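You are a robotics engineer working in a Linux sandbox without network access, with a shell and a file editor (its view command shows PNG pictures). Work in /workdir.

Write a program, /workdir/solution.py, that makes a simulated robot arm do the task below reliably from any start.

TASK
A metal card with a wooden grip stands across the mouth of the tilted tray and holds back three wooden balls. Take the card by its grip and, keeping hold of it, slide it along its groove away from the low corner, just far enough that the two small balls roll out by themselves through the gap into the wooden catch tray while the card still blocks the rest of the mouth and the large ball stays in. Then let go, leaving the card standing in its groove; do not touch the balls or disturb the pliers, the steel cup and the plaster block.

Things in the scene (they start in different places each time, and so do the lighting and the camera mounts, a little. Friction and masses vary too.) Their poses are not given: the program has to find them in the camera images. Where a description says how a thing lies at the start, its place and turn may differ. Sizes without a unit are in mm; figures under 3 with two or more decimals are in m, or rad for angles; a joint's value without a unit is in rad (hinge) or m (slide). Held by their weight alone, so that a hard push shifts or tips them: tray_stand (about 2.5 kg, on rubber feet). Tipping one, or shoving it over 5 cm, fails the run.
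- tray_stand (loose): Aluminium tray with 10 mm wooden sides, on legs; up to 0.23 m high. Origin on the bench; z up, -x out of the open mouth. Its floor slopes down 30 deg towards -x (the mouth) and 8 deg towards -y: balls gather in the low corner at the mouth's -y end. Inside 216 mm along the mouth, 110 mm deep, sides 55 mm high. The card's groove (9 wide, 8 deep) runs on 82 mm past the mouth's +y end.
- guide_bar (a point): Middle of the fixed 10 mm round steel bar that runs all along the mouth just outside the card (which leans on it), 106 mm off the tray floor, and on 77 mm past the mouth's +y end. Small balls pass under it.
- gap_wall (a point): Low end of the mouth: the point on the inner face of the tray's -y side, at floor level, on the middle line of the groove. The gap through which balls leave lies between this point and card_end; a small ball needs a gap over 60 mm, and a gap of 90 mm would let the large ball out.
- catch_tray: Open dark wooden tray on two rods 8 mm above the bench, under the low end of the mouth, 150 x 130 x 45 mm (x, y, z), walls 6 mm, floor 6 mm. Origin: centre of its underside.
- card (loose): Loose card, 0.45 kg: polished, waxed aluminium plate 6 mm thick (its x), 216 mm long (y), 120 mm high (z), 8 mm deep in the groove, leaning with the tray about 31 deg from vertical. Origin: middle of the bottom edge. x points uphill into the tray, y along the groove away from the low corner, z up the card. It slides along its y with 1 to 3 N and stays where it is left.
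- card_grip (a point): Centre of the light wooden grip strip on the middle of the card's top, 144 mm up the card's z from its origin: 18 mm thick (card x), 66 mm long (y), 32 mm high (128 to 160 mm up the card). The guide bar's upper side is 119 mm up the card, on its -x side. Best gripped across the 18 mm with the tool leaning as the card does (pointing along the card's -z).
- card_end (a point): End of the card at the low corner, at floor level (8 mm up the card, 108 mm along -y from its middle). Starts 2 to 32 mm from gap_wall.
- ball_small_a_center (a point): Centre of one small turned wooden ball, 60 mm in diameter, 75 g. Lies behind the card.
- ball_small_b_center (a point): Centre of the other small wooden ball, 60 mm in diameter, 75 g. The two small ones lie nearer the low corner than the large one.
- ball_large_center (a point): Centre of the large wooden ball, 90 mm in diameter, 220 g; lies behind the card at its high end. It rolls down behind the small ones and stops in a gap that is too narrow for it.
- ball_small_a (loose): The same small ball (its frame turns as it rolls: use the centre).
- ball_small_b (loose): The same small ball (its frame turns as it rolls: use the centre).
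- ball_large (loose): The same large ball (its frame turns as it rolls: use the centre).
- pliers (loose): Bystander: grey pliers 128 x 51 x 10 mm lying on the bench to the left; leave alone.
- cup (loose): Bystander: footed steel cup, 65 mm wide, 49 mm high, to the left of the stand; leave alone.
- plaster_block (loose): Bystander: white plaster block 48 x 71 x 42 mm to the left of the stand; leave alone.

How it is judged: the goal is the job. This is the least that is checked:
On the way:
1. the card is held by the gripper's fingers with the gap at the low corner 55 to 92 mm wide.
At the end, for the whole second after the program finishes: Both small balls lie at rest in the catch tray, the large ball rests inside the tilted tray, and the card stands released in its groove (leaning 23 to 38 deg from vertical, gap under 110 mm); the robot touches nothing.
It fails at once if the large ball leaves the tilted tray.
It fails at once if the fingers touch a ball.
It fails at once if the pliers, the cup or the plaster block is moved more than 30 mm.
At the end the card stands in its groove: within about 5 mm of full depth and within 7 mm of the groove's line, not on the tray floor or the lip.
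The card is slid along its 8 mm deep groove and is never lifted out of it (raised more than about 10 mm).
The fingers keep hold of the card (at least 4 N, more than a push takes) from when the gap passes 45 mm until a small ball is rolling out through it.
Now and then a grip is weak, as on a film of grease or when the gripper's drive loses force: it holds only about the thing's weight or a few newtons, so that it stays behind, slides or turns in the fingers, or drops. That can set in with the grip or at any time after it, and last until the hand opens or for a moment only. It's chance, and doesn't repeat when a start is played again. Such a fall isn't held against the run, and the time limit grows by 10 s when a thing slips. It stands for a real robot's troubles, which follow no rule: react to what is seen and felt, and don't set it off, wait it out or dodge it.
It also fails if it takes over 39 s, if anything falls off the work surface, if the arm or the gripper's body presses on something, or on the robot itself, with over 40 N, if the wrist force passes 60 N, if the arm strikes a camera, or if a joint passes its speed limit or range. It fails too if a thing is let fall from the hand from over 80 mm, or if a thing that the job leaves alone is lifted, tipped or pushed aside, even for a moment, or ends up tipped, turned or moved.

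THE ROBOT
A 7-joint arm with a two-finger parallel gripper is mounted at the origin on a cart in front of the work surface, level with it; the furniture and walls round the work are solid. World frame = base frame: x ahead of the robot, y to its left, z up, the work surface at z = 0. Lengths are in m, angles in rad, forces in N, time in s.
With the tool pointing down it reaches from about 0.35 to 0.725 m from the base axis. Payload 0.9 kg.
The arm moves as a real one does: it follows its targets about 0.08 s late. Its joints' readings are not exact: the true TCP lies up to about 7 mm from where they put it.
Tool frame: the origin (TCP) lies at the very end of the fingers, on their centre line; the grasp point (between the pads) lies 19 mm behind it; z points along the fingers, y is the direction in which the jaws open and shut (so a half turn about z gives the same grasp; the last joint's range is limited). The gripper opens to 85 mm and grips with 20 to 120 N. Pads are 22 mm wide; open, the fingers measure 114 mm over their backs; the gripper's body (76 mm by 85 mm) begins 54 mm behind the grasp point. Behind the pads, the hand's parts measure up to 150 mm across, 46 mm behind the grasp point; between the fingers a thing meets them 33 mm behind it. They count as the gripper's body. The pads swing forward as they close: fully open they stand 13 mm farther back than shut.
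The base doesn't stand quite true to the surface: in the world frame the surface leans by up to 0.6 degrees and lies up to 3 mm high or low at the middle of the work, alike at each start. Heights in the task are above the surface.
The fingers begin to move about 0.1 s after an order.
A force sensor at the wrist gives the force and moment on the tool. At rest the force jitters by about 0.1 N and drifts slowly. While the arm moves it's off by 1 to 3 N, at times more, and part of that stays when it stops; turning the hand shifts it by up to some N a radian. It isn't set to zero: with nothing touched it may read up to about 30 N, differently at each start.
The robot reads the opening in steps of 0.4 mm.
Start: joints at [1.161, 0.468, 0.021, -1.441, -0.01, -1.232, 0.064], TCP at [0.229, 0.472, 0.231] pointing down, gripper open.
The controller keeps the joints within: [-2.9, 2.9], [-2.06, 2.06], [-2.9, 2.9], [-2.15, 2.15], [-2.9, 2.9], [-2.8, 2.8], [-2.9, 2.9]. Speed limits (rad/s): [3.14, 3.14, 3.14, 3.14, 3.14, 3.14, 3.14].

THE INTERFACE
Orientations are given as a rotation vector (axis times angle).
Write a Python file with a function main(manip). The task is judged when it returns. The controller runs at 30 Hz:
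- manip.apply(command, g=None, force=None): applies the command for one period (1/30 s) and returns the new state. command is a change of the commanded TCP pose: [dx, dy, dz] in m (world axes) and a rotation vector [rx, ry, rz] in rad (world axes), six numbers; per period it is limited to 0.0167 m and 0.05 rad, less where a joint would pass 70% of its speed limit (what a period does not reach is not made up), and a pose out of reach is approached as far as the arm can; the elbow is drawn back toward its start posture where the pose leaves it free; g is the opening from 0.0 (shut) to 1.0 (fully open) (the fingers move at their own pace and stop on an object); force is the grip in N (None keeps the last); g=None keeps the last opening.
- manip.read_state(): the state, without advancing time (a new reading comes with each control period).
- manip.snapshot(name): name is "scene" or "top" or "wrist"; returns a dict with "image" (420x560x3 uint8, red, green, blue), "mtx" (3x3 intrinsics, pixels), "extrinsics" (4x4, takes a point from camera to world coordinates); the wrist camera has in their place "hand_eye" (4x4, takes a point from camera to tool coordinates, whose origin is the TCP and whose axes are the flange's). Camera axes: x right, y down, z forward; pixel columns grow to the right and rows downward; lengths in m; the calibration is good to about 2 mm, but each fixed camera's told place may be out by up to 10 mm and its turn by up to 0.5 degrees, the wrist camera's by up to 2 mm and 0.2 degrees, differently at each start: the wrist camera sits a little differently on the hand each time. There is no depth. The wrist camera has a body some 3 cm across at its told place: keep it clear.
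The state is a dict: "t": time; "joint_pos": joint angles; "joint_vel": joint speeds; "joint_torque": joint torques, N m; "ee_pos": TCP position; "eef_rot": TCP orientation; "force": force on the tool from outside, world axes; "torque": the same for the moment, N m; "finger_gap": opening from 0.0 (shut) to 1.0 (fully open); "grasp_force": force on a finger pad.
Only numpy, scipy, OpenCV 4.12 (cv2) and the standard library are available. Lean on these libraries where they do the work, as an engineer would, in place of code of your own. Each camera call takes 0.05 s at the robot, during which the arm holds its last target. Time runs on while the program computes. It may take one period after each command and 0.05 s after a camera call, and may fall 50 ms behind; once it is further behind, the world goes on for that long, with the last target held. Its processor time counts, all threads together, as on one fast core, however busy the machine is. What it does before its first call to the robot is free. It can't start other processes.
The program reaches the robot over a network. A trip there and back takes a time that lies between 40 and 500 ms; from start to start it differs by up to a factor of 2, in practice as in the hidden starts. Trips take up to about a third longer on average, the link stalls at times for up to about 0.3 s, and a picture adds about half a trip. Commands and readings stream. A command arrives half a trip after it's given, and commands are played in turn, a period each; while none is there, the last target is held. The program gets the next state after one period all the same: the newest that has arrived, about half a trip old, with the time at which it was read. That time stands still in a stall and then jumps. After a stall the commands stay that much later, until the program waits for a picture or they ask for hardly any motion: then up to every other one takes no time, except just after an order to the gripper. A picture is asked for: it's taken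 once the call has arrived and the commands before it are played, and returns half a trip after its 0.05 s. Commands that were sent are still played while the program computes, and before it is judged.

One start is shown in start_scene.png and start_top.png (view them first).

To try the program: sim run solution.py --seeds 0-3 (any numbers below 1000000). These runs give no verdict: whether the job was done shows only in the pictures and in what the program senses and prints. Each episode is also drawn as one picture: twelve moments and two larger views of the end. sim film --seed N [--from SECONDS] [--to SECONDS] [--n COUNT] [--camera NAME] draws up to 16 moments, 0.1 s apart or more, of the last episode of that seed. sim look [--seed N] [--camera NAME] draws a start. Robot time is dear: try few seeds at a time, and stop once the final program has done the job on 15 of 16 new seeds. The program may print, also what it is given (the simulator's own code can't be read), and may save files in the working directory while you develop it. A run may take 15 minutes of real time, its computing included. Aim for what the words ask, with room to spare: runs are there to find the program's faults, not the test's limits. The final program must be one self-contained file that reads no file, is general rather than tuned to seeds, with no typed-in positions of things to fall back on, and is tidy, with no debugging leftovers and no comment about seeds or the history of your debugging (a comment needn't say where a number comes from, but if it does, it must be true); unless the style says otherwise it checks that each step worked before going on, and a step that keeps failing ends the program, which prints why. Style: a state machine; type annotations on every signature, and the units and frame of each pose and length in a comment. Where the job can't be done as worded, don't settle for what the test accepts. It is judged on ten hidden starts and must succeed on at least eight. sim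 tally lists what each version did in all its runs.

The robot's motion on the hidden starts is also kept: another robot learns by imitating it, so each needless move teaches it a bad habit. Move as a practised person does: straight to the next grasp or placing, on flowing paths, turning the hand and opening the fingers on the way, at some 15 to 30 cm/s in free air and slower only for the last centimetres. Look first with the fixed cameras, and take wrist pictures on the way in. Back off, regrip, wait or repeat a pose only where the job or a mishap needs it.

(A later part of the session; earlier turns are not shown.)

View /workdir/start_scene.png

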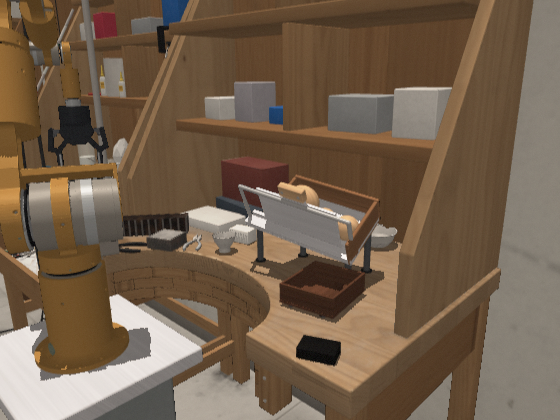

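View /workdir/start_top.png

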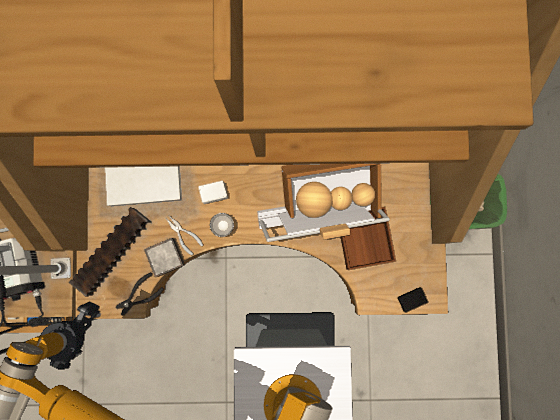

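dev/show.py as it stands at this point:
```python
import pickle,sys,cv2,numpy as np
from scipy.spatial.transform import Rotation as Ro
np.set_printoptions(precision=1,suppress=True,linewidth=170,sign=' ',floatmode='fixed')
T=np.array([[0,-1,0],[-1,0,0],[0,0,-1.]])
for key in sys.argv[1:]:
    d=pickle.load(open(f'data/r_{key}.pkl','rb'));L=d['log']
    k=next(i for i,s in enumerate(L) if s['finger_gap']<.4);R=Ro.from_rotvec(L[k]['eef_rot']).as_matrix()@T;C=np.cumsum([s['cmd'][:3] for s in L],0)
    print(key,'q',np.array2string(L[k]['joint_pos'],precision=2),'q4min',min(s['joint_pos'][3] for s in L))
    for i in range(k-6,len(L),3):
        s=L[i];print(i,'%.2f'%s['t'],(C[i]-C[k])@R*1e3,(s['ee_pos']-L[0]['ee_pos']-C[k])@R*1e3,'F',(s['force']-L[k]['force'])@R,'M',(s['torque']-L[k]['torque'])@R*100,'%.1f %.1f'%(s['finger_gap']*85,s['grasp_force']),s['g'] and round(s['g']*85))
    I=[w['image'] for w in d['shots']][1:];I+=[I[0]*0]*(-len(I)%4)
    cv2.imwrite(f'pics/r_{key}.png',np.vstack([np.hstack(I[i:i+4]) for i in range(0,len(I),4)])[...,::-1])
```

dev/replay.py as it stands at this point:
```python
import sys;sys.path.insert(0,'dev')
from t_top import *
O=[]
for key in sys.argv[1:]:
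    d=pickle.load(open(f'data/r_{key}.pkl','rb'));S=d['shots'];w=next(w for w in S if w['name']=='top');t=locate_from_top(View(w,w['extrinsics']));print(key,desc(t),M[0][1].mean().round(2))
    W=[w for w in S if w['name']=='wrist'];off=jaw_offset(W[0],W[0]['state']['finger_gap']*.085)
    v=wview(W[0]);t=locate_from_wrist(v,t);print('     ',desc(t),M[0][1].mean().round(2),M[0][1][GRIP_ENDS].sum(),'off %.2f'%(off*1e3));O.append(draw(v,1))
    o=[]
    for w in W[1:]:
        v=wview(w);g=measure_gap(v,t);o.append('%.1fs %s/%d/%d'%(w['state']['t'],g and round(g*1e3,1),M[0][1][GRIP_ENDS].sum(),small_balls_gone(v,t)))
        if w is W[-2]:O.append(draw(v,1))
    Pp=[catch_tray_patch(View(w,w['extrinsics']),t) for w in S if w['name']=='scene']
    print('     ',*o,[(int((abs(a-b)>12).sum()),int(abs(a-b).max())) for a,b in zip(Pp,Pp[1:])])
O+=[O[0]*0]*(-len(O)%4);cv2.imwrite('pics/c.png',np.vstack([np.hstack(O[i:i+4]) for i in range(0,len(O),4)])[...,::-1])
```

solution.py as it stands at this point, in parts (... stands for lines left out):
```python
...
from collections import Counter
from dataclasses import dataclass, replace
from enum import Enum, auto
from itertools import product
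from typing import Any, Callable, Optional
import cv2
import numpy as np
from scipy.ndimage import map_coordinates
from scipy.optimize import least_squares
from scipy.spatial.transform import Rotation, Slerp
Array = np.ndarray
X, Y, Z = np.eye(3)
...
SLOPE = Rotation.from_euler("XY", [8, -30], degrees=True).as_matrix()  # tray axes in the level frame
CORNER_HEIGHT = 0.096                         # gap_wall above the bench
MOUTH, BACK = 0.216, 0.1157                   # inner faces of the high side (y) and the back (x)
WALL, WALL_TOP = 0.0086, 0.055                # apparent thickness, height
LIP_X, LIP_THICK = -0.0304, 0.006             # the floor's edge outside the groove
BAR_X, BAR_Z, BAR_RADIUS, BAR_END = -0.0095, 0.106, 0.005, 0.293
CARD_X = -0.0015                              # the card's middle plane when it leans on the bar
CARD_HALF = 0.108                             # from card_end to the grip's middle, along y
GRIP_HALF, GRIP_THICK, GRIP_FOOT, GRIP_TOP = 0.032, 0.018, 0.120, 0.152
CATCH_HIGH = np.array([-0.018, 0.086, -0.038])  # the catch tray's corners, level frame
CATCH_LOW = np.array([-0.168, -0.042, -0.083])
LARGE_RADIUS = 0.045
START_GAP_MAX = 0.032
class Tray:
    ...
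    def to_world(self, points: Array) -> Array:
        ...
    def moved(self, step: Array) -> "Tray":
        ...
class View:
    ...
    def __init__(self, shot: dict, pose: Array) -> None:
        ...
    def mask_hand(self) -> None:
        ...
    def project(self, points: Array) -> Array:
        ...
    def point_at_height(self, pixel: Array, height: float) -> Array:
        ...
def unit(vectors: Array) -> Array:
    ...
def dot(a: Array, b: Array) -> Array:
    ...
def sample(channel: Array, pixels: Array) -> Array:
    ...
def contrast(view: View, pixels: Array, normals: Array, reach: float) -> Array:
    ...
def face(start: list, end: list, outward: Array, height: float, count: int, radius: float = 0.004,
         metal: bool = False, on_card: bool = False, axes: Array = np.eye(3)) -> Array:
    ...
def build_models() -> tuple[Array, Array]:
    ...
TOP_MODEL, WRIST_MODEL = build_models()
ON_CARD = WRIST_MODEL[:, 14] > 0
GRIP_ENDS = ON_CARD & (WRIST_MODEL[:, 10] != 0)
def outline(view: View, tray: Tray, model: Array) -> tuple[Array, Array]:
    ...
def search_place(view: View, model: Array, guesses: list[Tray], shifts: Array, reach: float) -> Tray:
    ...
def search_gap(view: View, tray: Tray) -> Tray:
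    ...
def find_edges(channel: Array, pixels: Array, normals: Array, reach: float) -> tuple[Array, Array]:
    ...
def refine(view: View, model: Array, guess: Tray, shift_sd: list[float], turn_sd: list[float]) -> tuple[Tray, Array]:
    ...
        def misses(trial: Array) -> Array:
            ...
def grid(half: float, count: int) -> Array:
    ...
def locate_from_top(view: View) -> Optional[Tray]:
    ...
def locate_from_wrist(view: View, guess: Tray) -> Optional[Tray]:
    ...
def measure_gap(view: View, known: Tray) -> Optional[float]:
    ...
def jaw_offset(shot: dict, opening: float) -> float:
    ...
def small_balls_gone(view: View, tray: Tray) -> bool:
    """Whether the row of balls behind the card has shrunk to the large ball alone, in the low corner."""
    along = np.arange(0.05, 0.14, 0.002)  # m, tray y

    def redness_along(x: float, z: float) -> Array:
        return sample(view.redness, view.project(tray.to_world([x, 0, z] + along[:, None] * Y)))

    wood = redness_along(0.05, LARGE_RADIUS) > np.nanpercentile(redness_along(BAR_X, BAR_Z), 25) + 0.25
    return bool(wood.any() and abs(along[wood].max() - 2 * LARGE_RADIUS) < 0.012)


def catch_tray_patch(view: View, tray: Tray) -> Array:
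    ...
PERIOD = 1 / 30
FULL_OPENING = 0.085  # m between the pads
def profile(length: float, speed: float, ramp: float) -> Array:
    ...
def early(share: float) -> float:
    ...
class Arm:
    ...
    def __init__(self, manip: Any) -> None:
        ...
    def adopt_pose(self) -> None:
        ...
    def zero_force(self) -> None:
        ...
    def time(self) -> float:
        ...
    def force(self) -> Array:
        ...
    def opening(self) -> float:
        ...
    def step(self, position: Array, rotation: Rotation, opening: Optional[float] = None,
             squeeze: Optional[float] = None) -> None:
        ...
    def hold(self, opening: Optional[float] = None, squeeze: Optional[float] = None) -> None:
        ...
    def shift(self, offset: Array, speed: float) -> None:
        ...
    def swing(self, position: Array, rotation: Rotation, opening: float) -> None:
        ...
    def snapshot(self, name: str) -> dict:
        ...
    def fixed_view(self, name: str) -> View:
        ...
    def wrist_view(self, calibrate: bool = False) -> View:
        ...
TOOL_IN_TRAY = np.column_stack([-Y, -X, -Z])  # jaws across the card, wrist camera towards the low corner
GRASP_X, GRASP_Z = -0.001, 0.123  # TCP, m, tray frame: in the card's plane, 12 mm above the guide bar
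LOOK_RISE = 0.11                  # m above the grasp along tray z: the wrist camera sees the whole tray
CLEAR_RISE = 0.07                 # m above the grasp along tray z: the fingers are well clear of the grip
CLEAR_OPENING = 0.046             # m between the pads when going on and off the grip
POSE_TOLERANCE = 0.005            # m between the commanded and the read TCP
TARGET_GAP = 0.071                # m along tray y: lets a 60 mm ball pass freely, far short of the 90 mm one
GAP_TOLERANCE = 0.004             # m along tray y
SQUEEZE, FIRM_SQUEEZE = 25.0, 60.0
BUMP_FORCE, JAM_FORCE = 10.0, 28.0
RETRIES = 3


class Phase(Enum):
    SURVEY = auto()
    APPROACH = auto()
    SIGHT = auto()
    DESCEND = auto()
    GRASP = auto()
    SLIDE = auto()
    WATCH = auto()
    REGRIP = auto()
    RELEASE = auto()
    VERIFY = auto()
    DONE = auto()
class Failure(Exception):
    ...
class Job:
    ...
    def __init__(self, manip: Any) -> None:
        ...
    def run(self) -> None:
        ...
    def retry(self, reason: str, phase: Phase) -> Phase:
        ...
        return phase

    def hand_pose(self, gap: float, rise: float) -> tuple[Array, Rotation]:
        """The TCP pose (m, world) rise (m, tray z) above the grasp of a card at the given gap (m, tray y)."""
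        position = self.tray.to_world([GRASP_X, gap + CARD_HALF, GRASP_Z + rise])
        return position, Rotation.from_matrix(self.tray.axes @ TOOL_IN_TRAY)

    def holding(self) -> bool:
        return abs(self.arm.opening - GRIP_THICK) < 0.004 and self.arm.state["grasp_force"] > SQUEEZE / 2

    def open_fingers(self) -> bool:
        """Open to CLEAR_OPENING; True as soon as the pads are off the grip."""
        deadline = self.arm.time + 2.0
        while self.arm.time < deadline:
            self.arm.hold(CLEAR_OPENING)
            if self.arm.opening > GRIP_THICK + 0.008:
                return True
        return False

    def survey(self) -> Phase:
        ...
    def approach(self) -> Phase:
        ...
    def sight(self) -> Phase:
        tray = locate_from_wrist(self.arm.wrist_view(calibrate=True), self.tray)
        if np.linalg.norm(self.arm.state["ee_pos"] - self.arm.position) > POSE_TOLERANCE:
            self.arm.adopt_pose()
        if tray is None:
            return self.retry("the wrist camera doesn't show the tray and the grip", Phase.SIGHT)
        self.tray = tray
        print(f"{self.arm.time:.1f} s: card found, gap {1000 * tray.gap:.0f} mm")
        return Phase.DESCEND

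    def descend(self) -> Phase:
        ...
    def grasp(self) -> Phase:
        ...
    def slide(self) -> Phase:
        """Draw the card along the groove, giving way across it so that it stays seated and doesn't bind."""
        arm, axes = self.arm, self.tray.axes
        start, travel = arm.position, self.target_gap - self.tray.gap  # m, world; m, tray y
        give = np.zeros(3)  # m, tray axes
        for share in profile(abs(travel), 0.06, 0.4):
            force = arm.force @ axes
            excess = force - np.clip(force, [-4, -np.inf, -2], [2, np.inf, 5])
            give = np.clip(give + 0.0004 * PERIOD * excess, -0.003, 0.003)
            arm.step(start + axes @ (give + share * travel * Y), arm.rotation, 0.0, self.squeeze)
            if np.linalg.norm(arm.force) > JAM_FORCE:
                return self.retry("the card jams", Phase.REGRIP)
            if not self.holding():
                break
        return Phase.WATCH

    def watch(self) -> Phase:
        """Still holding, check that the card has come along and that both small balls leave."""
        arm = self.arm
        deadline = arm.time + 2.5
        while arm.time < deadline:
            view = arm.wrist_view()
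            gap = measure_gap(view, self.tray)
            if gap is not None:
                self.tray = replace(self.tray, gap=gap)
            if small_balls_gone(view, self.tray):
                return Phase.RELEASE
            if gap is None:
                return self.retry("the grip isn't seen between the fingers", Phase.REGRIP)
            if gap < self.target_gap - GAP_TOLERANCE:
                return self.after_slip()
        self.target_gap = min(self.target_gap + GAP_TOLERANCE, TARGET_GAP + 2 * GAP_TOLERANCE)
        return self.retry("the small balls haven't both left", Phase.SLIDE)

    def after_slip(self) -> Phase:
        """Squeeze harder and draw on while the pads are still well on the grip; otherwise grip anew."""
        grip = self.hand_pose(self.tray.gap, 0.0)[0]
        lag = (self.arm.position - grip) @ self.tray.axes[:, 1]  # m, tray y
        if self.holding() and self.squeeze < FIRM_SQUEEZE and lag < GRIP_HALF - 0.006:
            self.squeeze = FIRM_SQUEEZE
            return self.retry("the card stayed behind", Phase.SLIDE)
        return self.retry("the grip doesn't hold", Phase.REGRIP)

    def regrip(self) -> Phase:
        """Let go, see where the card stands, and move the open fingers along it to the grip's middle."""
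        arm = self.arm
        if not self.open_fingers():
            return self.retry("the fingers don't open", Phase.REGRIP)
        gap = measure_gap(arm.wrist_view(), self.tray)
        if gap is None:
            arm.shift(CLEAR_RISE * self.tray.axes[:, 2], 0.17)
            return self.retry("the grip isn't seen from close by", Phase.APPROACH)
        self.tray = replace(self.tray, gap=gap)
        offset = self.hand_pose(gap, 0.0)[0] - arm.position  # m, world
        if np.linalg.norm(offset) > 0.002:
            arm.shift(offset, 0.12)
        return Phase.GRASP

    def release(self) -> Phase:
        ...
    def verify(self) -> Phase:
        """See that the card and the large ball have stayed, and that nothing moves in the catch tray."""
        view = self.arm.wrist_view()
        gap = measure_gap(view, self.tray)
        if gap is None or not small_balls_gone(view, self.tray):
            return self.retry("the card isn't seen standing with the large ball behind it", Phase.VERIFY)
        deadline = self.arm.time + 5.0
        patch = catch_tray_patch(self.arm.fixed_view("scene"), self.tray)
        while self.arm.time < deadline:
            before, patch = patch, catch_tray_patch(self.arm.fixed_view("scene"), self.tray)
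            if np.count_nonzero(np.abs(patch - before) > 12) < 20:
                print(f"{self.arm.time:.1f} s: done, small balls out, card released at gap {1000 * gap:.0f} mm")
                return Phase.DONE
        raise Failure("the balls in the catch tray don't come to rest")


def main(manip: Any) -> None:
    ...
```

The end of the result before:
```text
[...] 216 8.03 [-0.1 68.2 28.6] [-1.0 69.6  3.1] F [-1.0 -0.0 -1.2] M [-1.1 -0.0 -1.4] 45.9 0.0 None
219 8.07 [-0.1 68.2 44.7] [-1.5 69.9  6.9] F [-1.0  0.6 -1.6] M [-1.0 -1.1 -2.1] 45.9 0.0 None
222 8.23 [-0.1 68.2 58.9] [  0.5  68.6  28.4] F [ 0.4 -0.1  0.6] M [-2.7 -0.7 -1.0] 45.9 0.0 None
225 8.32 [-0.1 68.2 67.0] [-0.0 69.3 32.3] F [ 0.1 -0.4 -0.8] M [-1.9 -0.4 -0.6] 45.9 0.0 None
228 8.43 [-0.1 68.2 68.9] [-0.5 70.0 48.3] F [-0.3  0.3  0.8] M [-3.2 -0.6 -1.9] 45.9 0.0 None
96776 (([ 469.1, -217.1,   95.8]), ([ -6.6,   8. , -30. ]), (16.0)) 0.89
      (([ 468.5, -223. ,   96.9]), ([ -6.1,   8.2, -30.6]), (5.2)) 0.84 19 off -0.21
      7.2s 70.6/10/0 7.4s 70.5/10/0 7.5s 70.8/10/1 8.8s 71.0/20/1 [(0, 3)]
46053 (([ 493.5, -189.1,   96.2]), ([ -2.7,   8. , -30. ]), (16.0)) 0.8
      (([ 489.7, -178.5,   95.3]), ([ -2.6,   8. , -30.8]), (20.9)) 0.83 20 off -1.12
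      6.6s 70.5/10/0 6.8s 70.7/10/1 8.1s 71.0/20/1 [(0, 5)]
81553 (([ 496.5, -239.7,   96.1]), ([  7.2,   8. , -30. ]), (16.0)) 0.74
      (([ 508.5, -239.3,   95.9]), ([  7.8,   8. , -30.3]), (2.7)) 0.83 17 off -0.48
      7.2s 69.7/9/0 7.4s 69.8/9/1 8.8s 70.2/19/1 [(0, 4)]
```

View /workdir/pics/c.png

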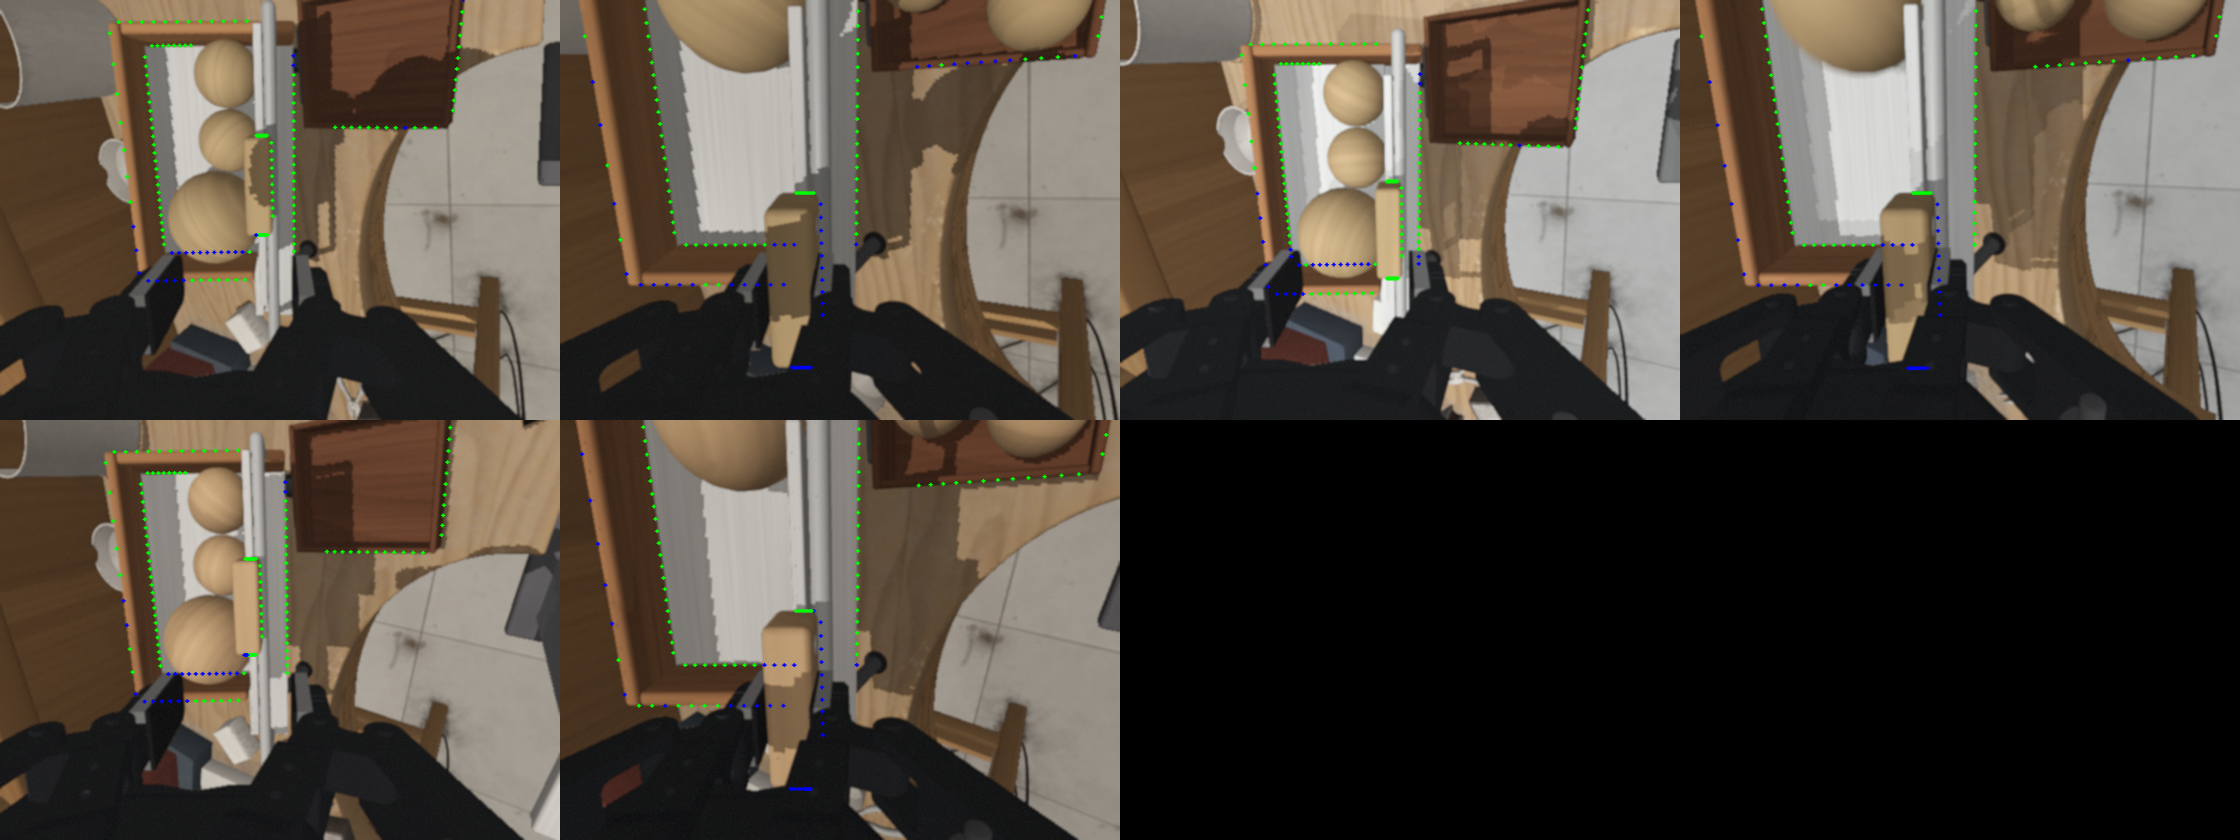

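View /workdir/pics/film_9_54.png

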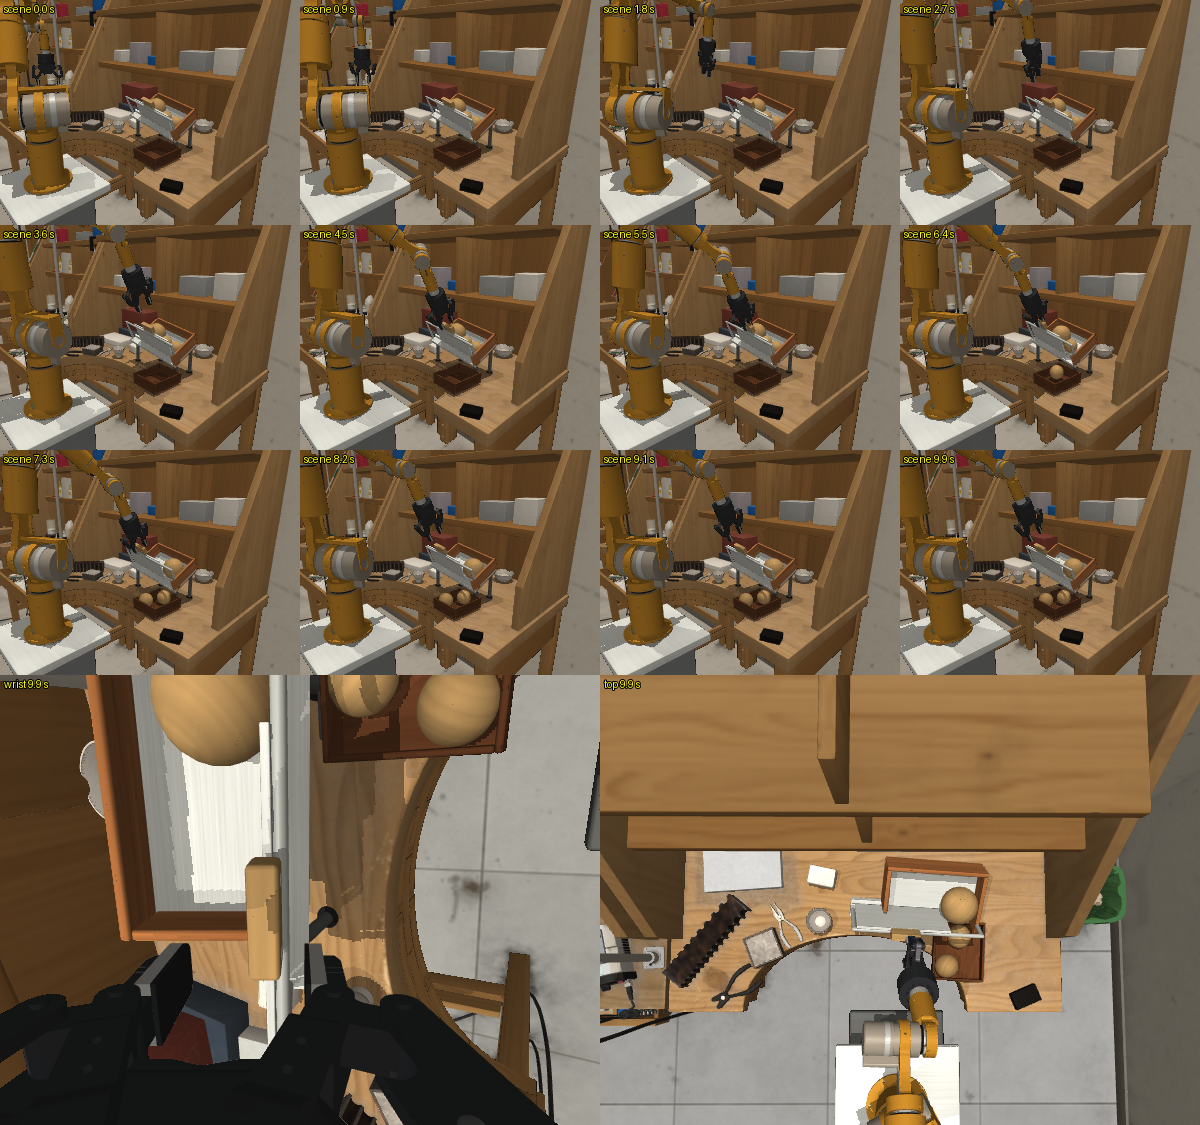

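```bash
cd /workdir; python3 - <<'E'
s=open('solution.py').read()
def R(a,b):
    global s
    assert a in s,a
    s=s.replace(a,b)
def B(a,b,new):
    global s
    i=s.index(a);j=s.index(b,i);s=s[:i]+new+s[j:]
B("        give = np.zeros(3)","            arm.step(start + axes @ (give",'''        give = FIRST_GIVE * self.binding_force()  # m, tray axes
        for share in profile(abs(travel), SLIDE_SPEED, 0.4):
            give = np.clip(give + GIVE_RATE * PERIOD * self.binding_force(), -MAX_GIVE, MAX_GIVE)
''')
R("    def open_fingers(",'''    def binding_force(self) -> Array:
        """The force across the groove beyond what the card's weight and a light seating explain (N, tray axes)."""
        force = self.arm.force @ self.tray.axes
        return force - np.clip(force, [-4, -np.inf, -2], [2, np.inf, 5])

    def open_fingers(''')
R("SQUEEZE, FIRM_SQUEEZE = 25.0, 60.0\nBUMP_FORCE, JAM_FORCE = 10.0, 28.0\n",'''NEAR_SPEED, SLIDE_SPEED = 0.17, 0.06  # m/s: going on and off the grip, drawing the card
FIRST_GIVE = 0.00015              # m/N: the pads press the card down a little as they tighten
GIVE_RATE = 0.0003                # m/s per N of binding force
MAX_GIVE = 0.0025                 # m along tray x and z
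SQUEEZE, FIRM_SQUEEZE = 25.0, 45.0  # N on the grip: at first, and after a slip
BUMP_FORCE, JAM_FORCE = 10.0, 30.0  # N at the wrist: stops the descent, stops the slide
''')
s=s.replace(", 0.17",", NEAR_SPEED").replace("arm.shift(offset, 0.12)","arm.shift(offset, NEAR_SPEED)")
R("GAP_TOLERANCE = 0.004             # m along tray y","PASSING_GAP = 0.063               # m along tray y: from here on the small balls can be expected to leave\nGAP_STEP = 0.004                  # m along tray y: widening when they don't")
B("        deadline = arm.time + 2.5","    def after_slip",'''        deadline = arm.time + 2.5
        while True:
            view = arm.wrist_view()
            if not self.find_card(view):
                return self.retry("the grip isn't seen between the fingers", Phase.REGRIP)
            if small_balls_gone(view, self.tray):
                return Phase.RELEASE
            if self.tray.gap < PASSING_GAP or arm.time > deadline:
                break
        if self.tray.gap < self.target_gap - GAP_STEP:
            return self.after_slip()
        self.target_gap = min(self.target_gap + GAP_STEP, TARGET_GAP + 2 * GAP_STEP)
        return self.retry("the small balls haven't both left", Phase.SLIDE)

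''')
R("    def holding(",'''    def find_card(self, view: View) -> bool:
        """Update the gap from a wrist picture; False if the grip isn't seen."""
        gap = measure_gap(view, self.tray)
        if gap is not None:
            self.tray = replace(self.tray, gap=gap)
        return gap is not None

    def holding(''')
R('''        gap = measure_gap(arm.wrist_view(), self.tray)
        if gap is None:
''','''        view = arm.wrist_view()
        if not self.find_card(view):
''')
R('''        self.tray = replace(self.tray, gap=gap)
        offset = self.hand_pose(gap, 0.0)''','''        if small_balls_gone(view, self.tray):
            return Phase.RELEASE
        offset = self.hand_pose(self.tray.gap, 0.0)''')
R('''        gap = measure_gap(view, self.tray)
        if gap is None or not small_balls_gone(view, self.tray):''','''        if not (self.find_card(view) and small_balls_gone(view, self.tray)):''')
R("done, small balls out, card released at gap {1000 * gap:.0f} mm","small balls out, card left at gap {1000 * self.tray.gap:.0f} mm")
R("return bool(wood.any() and","return bool(tray.gap > 0.055 and wood.any() and")
R('''        tray = locate_from_wrist(self.arm.wrist_view(calibrate=True), self.tray)''','''        view = self.arm.wrist_view(calibrate=True)
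        tray = locate_from_wrist(view, self.tray)''')
R("        return Phase.DESCEND\n","        return Phase.VERIFY if small_balls_gone(view, tray) else Phase.DESCEND\n")
open('solution.py','w').write(s)
E
cat > dev/fault.py <<'E'


_main0 = main
def main(manip):
    # test rig: loosens the fingers behind the program's back, AFTER periods into the hold, for LAST periods or until it opens
    class F:
        n=0;over=False;tail=0
        def fake(s,st):
            if s.tail>0: st=dict(st,finger_gap=.204,grasp_force=FELT)
            return st
        def read_state(s): return s.fake(manip.read_state())
        def snapshot(s,n): return manip.snapshot(n)
        def apply(s,c,g=None,force=None):
            if s.n or manip.read_state()['grasp_force']>12: s.n+=1
            s.tail-=1
            if s.n and g: s.over=True;s.tail=0
            if not s.over and AFTER<s.n<AFTER+LAST: g=.27;s.tail=12
            return s.fake(manip.apply(c,g=g,force=force))
    _main0(F())
E
t(){ (cat solution.py; echo "AFTER,LAST,FELT=$1"; cat dev/fault.py dev/rec.py) > dev/runf.py; sim run dev/runf.py --seeds $2; }
t 10,999,28 20; t 12,999,2 59; t 4,9,28 82
```

```text
seed 20: ran (15.75 s, 0.2 s of it while the program computed)
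  peaks (forces smoothed over 0.04 s; joint_speed as a share of its limit): {'wrist_N': 9.24, 'joint_speed': 0.16}
  printed:
    rec 93200
    3.9 s: card found, gap 19 mm
    7.3 s: the grip isn't seen between the fingers; next REGRIP
    8.5 s: the grip isn't seen from close by; next APPROACH
    9.5 s: card found, gap 28 mm
    14.4 s: small balls out, card left at gap 69 mm
seed 20 drawn, picture: /workdir/pics/film_10_20.png
1 run
seed 59: ran (12.36 s, 0.21 s of it while the program computed)
  peaks (forces smoothed over 0.04 s; joint_speed as a share of its limit): {'wrist_N': 23.52, 'joint_speed': 0.34}
  printed:
    rec 67431
    3.2 s: card found, gap 6 mm
    5.7 s: the grip doesn't hold; next REGRIP
    11.0 s: small balls out, card left at gap 69 mm
seed 59 drawn, picture: /workdir/pics/film_11_59.png
1 run
seed 82: ran (11.44 s, 0.14 s of it while the program computed)
  peaks (forces smoothed over 0.04 s; joint_speed as a share of its limit): {'wrist_N': 10.03, 'joint_speed': 0.16}
  printed:
    rec 02415
    4.0 s: card found, gap 29 mm
    7.2 s: the card stayed behind; next SLIDE
    10.1 s: small balls out, card left at gap 72 mm
seed 82 drawn, picture: /workdir/pics/film_12_82.png
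1 run
```

```bash
cd /workdir; python3 dev/show.py 93200 >/dev/null; python3 dev/show.py 67431 02415; python3 dev/replay.py 93200 67431 02415| sed 's/array//g;s/np.float64//g'
```

View /workdir/pics/r_93200.png

```text
67431 q [ 0.32  0.25 -0.33 -1.96  0.47 -0.44  1.26] q4min -1.9668040683603887
121 4.62 [ 0.0  0.0  0.0] [ 0.4 -0.2  0.6] F [-0.1 -0.1 -0.2] M [ 0.3  0.3  0.7] 45.9 0.0 0.0
124 4.72 [ 0.0  0.0  0.0] [ 0.3  0.1  0.3] F [-0.2  0.1 -0.3] M [-1.0 -0.8 -0.6] 45.5 0.0 0.0
127 4.82 [ 0.0  0.0  0.0] [ 0.2  0.4  0.1] F [ 0.0  0.0  0.0] M [ 0.0  0.0  0.0] 32.9 0.0 0.0
130 4.91 [ 0.0  0.0  0.0] [-0.1  0.5 -0.1] F [-2.3  0.8  0.8] M [ 7.9 30.4 -0.2] 19.1 0.6 0.0
133 5.02 [-0.0  0.1  1.8] [-0.0  0.4 -0.2] F [-1.6  3.0 17.1] M [ 58.9  32.1   8.3] 17.3 29.2 0.0
136 5.12 [-0.0  1.4  2.1] [ 0.0  0.4 -0.2] F [-2.0  2.5 14.8] M [ 47.2  44.8  10.2] 17.3 28.8 0.0
139 5.22 [-0.0  5.2  2.2] [-0.4 -0.2  0.3] F [-0.2  0.5 -4.1] M [ 22.4 -21.8  15.7] 17.3 26.2 0.0
142 5.26 [-0.0 10.8  2.1] [-0.3 -0.4  0.5] F [-0.4 -0.2 -4.5] M [ 15.2 -10.1  19.3] 17.3 26.3 0.0
145 5.68 [-0.0 14.7  2.1] [-0.7 15.5  1.9] F [ 0.5  0.2 -0.5] M [ 1.9 -3.5  1.4] 21.7 0.0 46
148 5.83 [-0.0 14.7  2.1] [-0.6 16.0  2.2] F [-0.1 -0.1 -0.2] M [ 1.6  0.5 -0.0] 23.1 0.0 46
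151 5.92 [-0.0 14.7  2.1] [-0.6 15.8  2.2] F [ 0.0 -0.2 -0.3] M [-0.5 -0.3  0.4] 23.1 0.0 46
154 6.26 [-0.0 14.7  2.1] [  0.3  14.4   2.6] F [-0.3 -0.2 -0.2] M [ 0.4  0.8 -1.2] 45.9 0.0 None
157 6.36 [-0.0 14.4  1.6] [  0.3  14.6   2.5] F [-0.2 -0.2 -0.2] M [ 1.4  1.0 -1.0] 45.9 0.0 None
160 6.47 [-0.0 13.7  0.7] [  0.4  14.6   2.4] F [-0.0 -0.2 -0.1] M [ 1.8  1.2 -0.4] 45.9 0.0 None
163 6.58 [-0.0 13.1  0.1] [  0.8  14.4   2.2] F [-0.1  0.0 -0.2] M [ 1.5  1.2  0.4] 45.9 0.0 None
166 6.67 [-0.0 13.1  0.0] [  1.5  13.6   2.0] F [ 0.0  0.0 -0.1] M [-0.6 -0.4 -0.3] 45.9 0.0 0.0
169 6.76 [-0.0 13.1  0.0] [  2.0  13.2   1.7] F [-0.4 -0.1 -0.4] M [ 0.8  0.6 -1.3] 45.9 0.0 0.0
172 6.87 [-0.0 13.1  0.0] [  1.8  13.1   1.4] F [-0.2 -0.1 -0.0] M [ 0.1 -0.2 -0.2] 45.9 0.0 0.0
175 6.97 [-0.0 13.1  0.0] [  1.2  13.2   1.1] F [-0.0  0.0 -0.2] M [ 1.2  1.3 -0.1] 34.0 0.0 0.0
178 7.07 [-0.0 13.1  0.0] [  0.7  13.4   0.9] F [-2.9  0.1  1.8] M [  2.7  44.8   1.4] 19.1 0.9 0.0
181 7.17 [-0.0 13.2  1.7] [  0.5  13.3   0.9] F [-3.0  1.8 18.2] M [ 30.8  74.2  12.8] 17.3 29.6 0.0
184 7.27 [-0.0 14.5  2.2] [  0.6  13.3   0.8] F [-3.3  3.0 24.5] M [ 50.1  86.2  17.7] 17.3 30.5 0.0
187 7.37 [-0.0 18.4  2.5] [  0.4  13.0   1.0] F [-1.6  3.0  5.3] M [ 61.0  31.2  20.0] 17.3 27.9 0.0
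190 7.47 [-0.0 24.0  2.5] [  0.1  13.4   1.0] F [ 0.1 -3.8  1.4] M [-55.4  -8.8  21.5] 17.3 27.3 0.0
193 7.50 [-0.0 30.0  2.5] [  0.1  14.1   1.1] F [ 0.1 -3.7  0.3] M [-54.9 -17.3  23.8] 17.3 27.2 0.0
196 7.67 [-0.0 36.0  2.5] [-0.4 22.4  1.7] F [ 1.4 -1.3 -3.4] M [-62.2 -81.0  11.2] 17.3 26.6 0.0
199 7.77 [-0.0 42.0  2.4] [-0.7 26.8  2.0] F [ 2.1 -3.1 -4.1] M [ -78.8 -103.8   14.3] 17.3 26.7 0.0
202 7.87 [  0.0  47.9   2.4] [-0.7 32.6  2.5] F [ 2.0 -2.7 -4.4] M [-76.0 -94.8  12.1] 17.3 26.7 0.0
205 7.97 [  0.0  53.9   2.3] [-0.5 39.3  3.1] F [ 1.4 -2.4 -4.0] M [-58.8 -69.7  11.7] 17.3 26.6 0.0
208 8.07 [  0.0  59.6   2.3] [-0.4 46.2  3.7] F [ 0.6 -1.8 -3.7] M [-46.8 -41.5  11.3] 17.3 26.5 0.0
211 8.18 [  0.0  63.4   2.2] [-0.3 52.0  3.5] F [ 0.4 -2.5 -3.3] M [-50.0 -32.5  10.9] 17.3 26.6 0.0
214 8.28 [  0.0  64.8   2.2] [-0.3 57.6  3.1] F [-0.2 -2.1 -3.6] M [-48.7 -29.5   8.9] 17.3 26.6 0.0
217 8.93 [  0.0  64.9   2.2] [-0.3 65.1  2.4] F [-1.5  0.5 -2.9] M [ 10.7  27.1   4.4] 17.3 26.9 46
220 9.03 [  0.0  64.9   2.2] [-0.3 65.1  2.4] F [-1.5  0.4 -3.1] M [  9.2  29.0   3.6] 17.3 26.9 46
223 9.11 [  0.0  64.9   2.2] [-0.2 65.1  2.4] F [-2.0  1.2 -2.6] M [22.9 35.7 -0.5] 17.3 27.0 46
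226 9.22 [  0.0  64.9   2.2] [  1.0  64.7   2.4] F [ 0.1 -0.2 -0.0] M [ 0.1  0.6  0.5] 33.2 0.0 None
229 9.32 [  0.0  64.9   4.2] [  1.1  64.8   2.2] F [-0.1  0.0  0.1] M [ 2.2  0.6 -0.5] 45.5 0.0 None
232 9.43 [  0.0  64.9  12.3] [  1.1  64.9   2.0] F [-0.2 -0.1 -0.3] M [ 1.1  0.7 -1.9] 45.9 0.0 None
235 9.53 [  0.0  64.9  26.4] [  1.7  64.7   3.5] F [ 0.2 -0.7 -0.9] M [-2.6 -0.9 -0.0] 45.9 0.0 None
238 9.63 [  0.0  64.8  42.5] [  0.8  65.2  12.2] F [-0.3 -0.6 -0.7] M [ 2.4  0.9 -0.8] 45.9 0.0 None
241 9.72 [  0.0  64.8  57.8] [  0.3  64.4  25.8] F [-0.0  0.0 -0.8] M [ 0.8  1.3 -0.7] 45.9 0.0 None
244 9.83 [  0.0  64.8  68.3] [-0.5 64.3 43.3] F [ 0.3  0.0 -0.6] M [-0.5  0.3 -0.2] 45.9 0.0 None
247 9.93 [  0.0  64.8  71.9] [-0.2 64.5 57.4] F [-0.9 -0.3  0.0] M [ 1.1 -0.2 -0.7] 45.9 0.0 None
02415 q [-0.35  0.36 -0.10 -1.72  0.67 -0.86  0.46] q4min -1.8336043753732716
145 5.42 [ 0.0  0.0  0.0] [ 0.8  1.0  1.0] F [-0.2  0.3 -0.7] M [ 0.3 -0.4  1.0] 45.9 0.0 0.0
148 5.55 [ 0.0  0.0  0.0] [ 1.0  0.8  0.0] F [ 0.0 -0.2 -0.3] M [-0.9  0.4  0.2] 45.9 0.0 0.0
151 5.65 [ 0.0  0.0  0.0] [ 0.2  0.3 -0.5] F [ 0.0  0.0  0.0] M [ 0.0  0.0  0.0] 34.0 0.0 0.0
154 5.74 [ 0.0  0.0  0.0] [-0.5  0.1 -1.1] F [-2.0 -0.2  0.1] M [-0.8 23.3  1.2] 20.2 0.5 0.0
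157 5.84 [-0.0  0.1  0.0] [-0.7 -0.0 -1.0] F [-1.3 -0.5 -1.2] M [-5.1 13.9 18.5] 17.3 27.7 0.0
160 5.95 [-0.0  1.4 -0.0] [-0.7  0.1 -0.8] F [-1.4 -0.9 -4.2] M [-17.5  19.6  16.5] 17.3 27.2 23
163 6.03 [-0.0  5.3 -0.1] [-0.6  0.3 -0.7] F [-1.7 -1.0 -4.6] M [-21.7  28.4  14.1] 17.3 27.1 23
166 6.14 [-0.0 10.9 -0.2] [-0.5  1.1 -0.4] F [-2.2 -1.3 -4.5] M [-31.9  41.1  11.5] 17.3 27.1 23
169 6.25 [-0.0 16.8 -0.2] [ 0.1  3.8  0.6] F [-0.0 -0.5 -0.6] M [-3.7  2.6  0.1] 22.8 0.1 0.0
172 6.33 [-0.0 22.8 -0.2] [ 0.1  7.0  1.3] F [-0.1  0.1 -0.4] M [-3.2  4.0  0.6] 23.1 0.1 0.0
175 6.42 [-0.0 28.7 -0.2] [  0.1  13.5   1.1] F [ 0.1 -0.8 -0.5] M [-5.0  8.4 -0.4] 23.1 0.2 0.0
178 6.54 [-0.0 34.6 -0.2] [-0.3 20.0  1.1] F [-2.3 -2.7  2.1] M [-40.2  32.7  13.9] 17.3 28.1 0.0
181 6.65 [-0.0 39.2 -0.2] [-0.1 26.7  1.1] F [-2.2 -2.9  4.5] M [-51.9  50.8   5.7] 17.3 28.3 0.0
184 6.74 [-0.0 41.3 -0.2] [-0.0 32.3  1.1] F [-2.6 -2.7  4.7] M [-48.8  55.7   3.5] 17.3 28.4 0.0
187 6.84 [-0.0 41.6 -0.2] [-0.0 37.5  1.1] F [-2.6 -2.2  4.8] M [-46.9  58.1   3.3] 17.3 28.4 0.0
190 7.28 [-0.0 41.9  0.4] [  0.2  41.3   1.1] F [-3.3 -3.4  7.8] M [-56.3  80.8  -3.6] 17.3 28.8 0.0
193 7.38 [-0.0 44.0  0.5] [  0.2  41.4   1.2] F [-3.3 -3.0  6.3] M [-52.6  81.9  -5.3] 17.0 46.4 0.0
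196 7.47 [-0.0 48.6  0.5] [  0.3  42.5   1.1] F [-3.1 -3.1  7.0] M [-59.2  83.5  -8.9] 17.0 46.6 0.0
199 7.57 [-0.0 53.8  0.6] [  0.1  43.9   1.2] F [-2.6 -2.5  3.3] M [-47.8  59.1  -0.7] 17.0 46.0 0.0
202 7.67 [-0.0 56.8  0.6] [-0.1 47.5  1.2] F [-2.1 -3.5  2.4] M [-52.4  42.8   6.3] 17.0 45.9 0.0
205 7.78 [-0.0 57.5  0.6] [-0.0 53.5  1.2] F [-2.3 -2.2  3.0] M [-48.5  52.3   0.9] 17.0 46.0 0.0
208 8.36 [-0.0 57.5  0.6] [  0.4  58.0   1.0] F [-2.5 -1.5  5.0] M [-26.0  50.5  -5.2] 17.0 46.9 46
211 8.46 [-0.0 57.5  0.6] [  0.4  58.0   1.0] F [-2.5 -1.4  5.2] M [-26.5  51.6  -6.0] 17.0 46.9 46
214 8.53 [-0.0 57.5  0.6] [  0.6  58.5   0.8] F [ 0.5  0.1 -1.4] M [-2.3  6.5 -0.1] 19.5 0.4 46
217 8.65 [-0.0 57.5  0.9] [  1.2  60.2   0.0] F [-0.1  0.3 -0.0] M [ 0.6 -0.9  0.7] 36.5 0.0 None
220 8.76 [-0.0 57.5  4.5] [ 1.3 59.9 -0.0] F [-0.3 -0.1 -0.5] M [ 0.4 -0.6 -0.5] 45.9 0.0 None
223 8.83 [-0.0 57.5 14.9] [  0.9  59.2   0.3] F [-0.5 -0.0 -0.8] M [-0.4  1.6  0.6] 45.9 0.0 None
226 8.94 [-0.1 57.5 30.2] [  0.2  58.5   3.3] F [-0.1 -0.4 -1.0] M [-3.0  0.3 -1.5] 45.9 0.0 None
229 9.05 [-0.1 57.5 46.3] [-1.3 60.6 12.5] F [ 0.4  0.7 -1.3] M [ 1.6  2.1  1.1] 45.9 0.0 None
232 9.16 [-0.1 57.5 60.5] [-0.6 59.7 27.7] F [-0.3  0.1 -1.4] M [ 0.6  1.4 -0.5] 45.9 0.0 None
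235 9.27 [-0.1 57.5 68.6] [-0.2 59.3 45.5] F [ 0.5  0.6  0.9] M [-1.5  0.9 -1.5] 45.9 0.0 None
238 9.35 [-0.1 57.5 70.5] [  0.1  59.1  57.8] F [ 0.6  0.7  0.8] M [-0.2  0.2 -0.6] 45.9 0.0 None
93200 (([ 577.6, -219.1,   96.4]), ([ 11. ,   7.9, -29.9]), (16.0)) 0.67
      (([ 583.3, -203.6,   96.6]), ([ 11.6,   8.7, -30.6]), (18.8)) 0.8 18 off -0.86
      7.3s None/2/0 7.7s None/2/0 9.5s 28.1/20/0 12.5s 68.9/10/0 12.7s 69.0/10/0 12.8s 69.0/10/0 14.1s 68.3/20/0 [(0, 4)]
67431 (([557.8, -83.1,  96.3]), ([ -0.7,   8. , -30. ]), (16.0)) 0.75
      (([566.6, -68.7,  96.2]), ([  0.2,   8.4, -30.8]), (6.2)) 0.79 20 off -0.75
      5.7s 20.2/10/0 6.2s 19.3/10/0 8.6s 70.5/10/0 8.9s 70.3/10/0 10.2s 69.3/20/0 [(27, 28), (15, 27)]
02415 (([ 605.3, -220.4,   96.2]), ([ 17.6,   8. , -30. ]), (16.0)) 0.72
      (([ 620.5, -214.4,   98.3]), ([ 18. ,   7.9, -30.4]), (29.4)) 0.8 16 off -0.92
      7.2s 55.1/10/0 8.1s 71.4/9/0 8.3s 71.6/9/0 9.6s 72.3/18/0 [(0, 3)]
```

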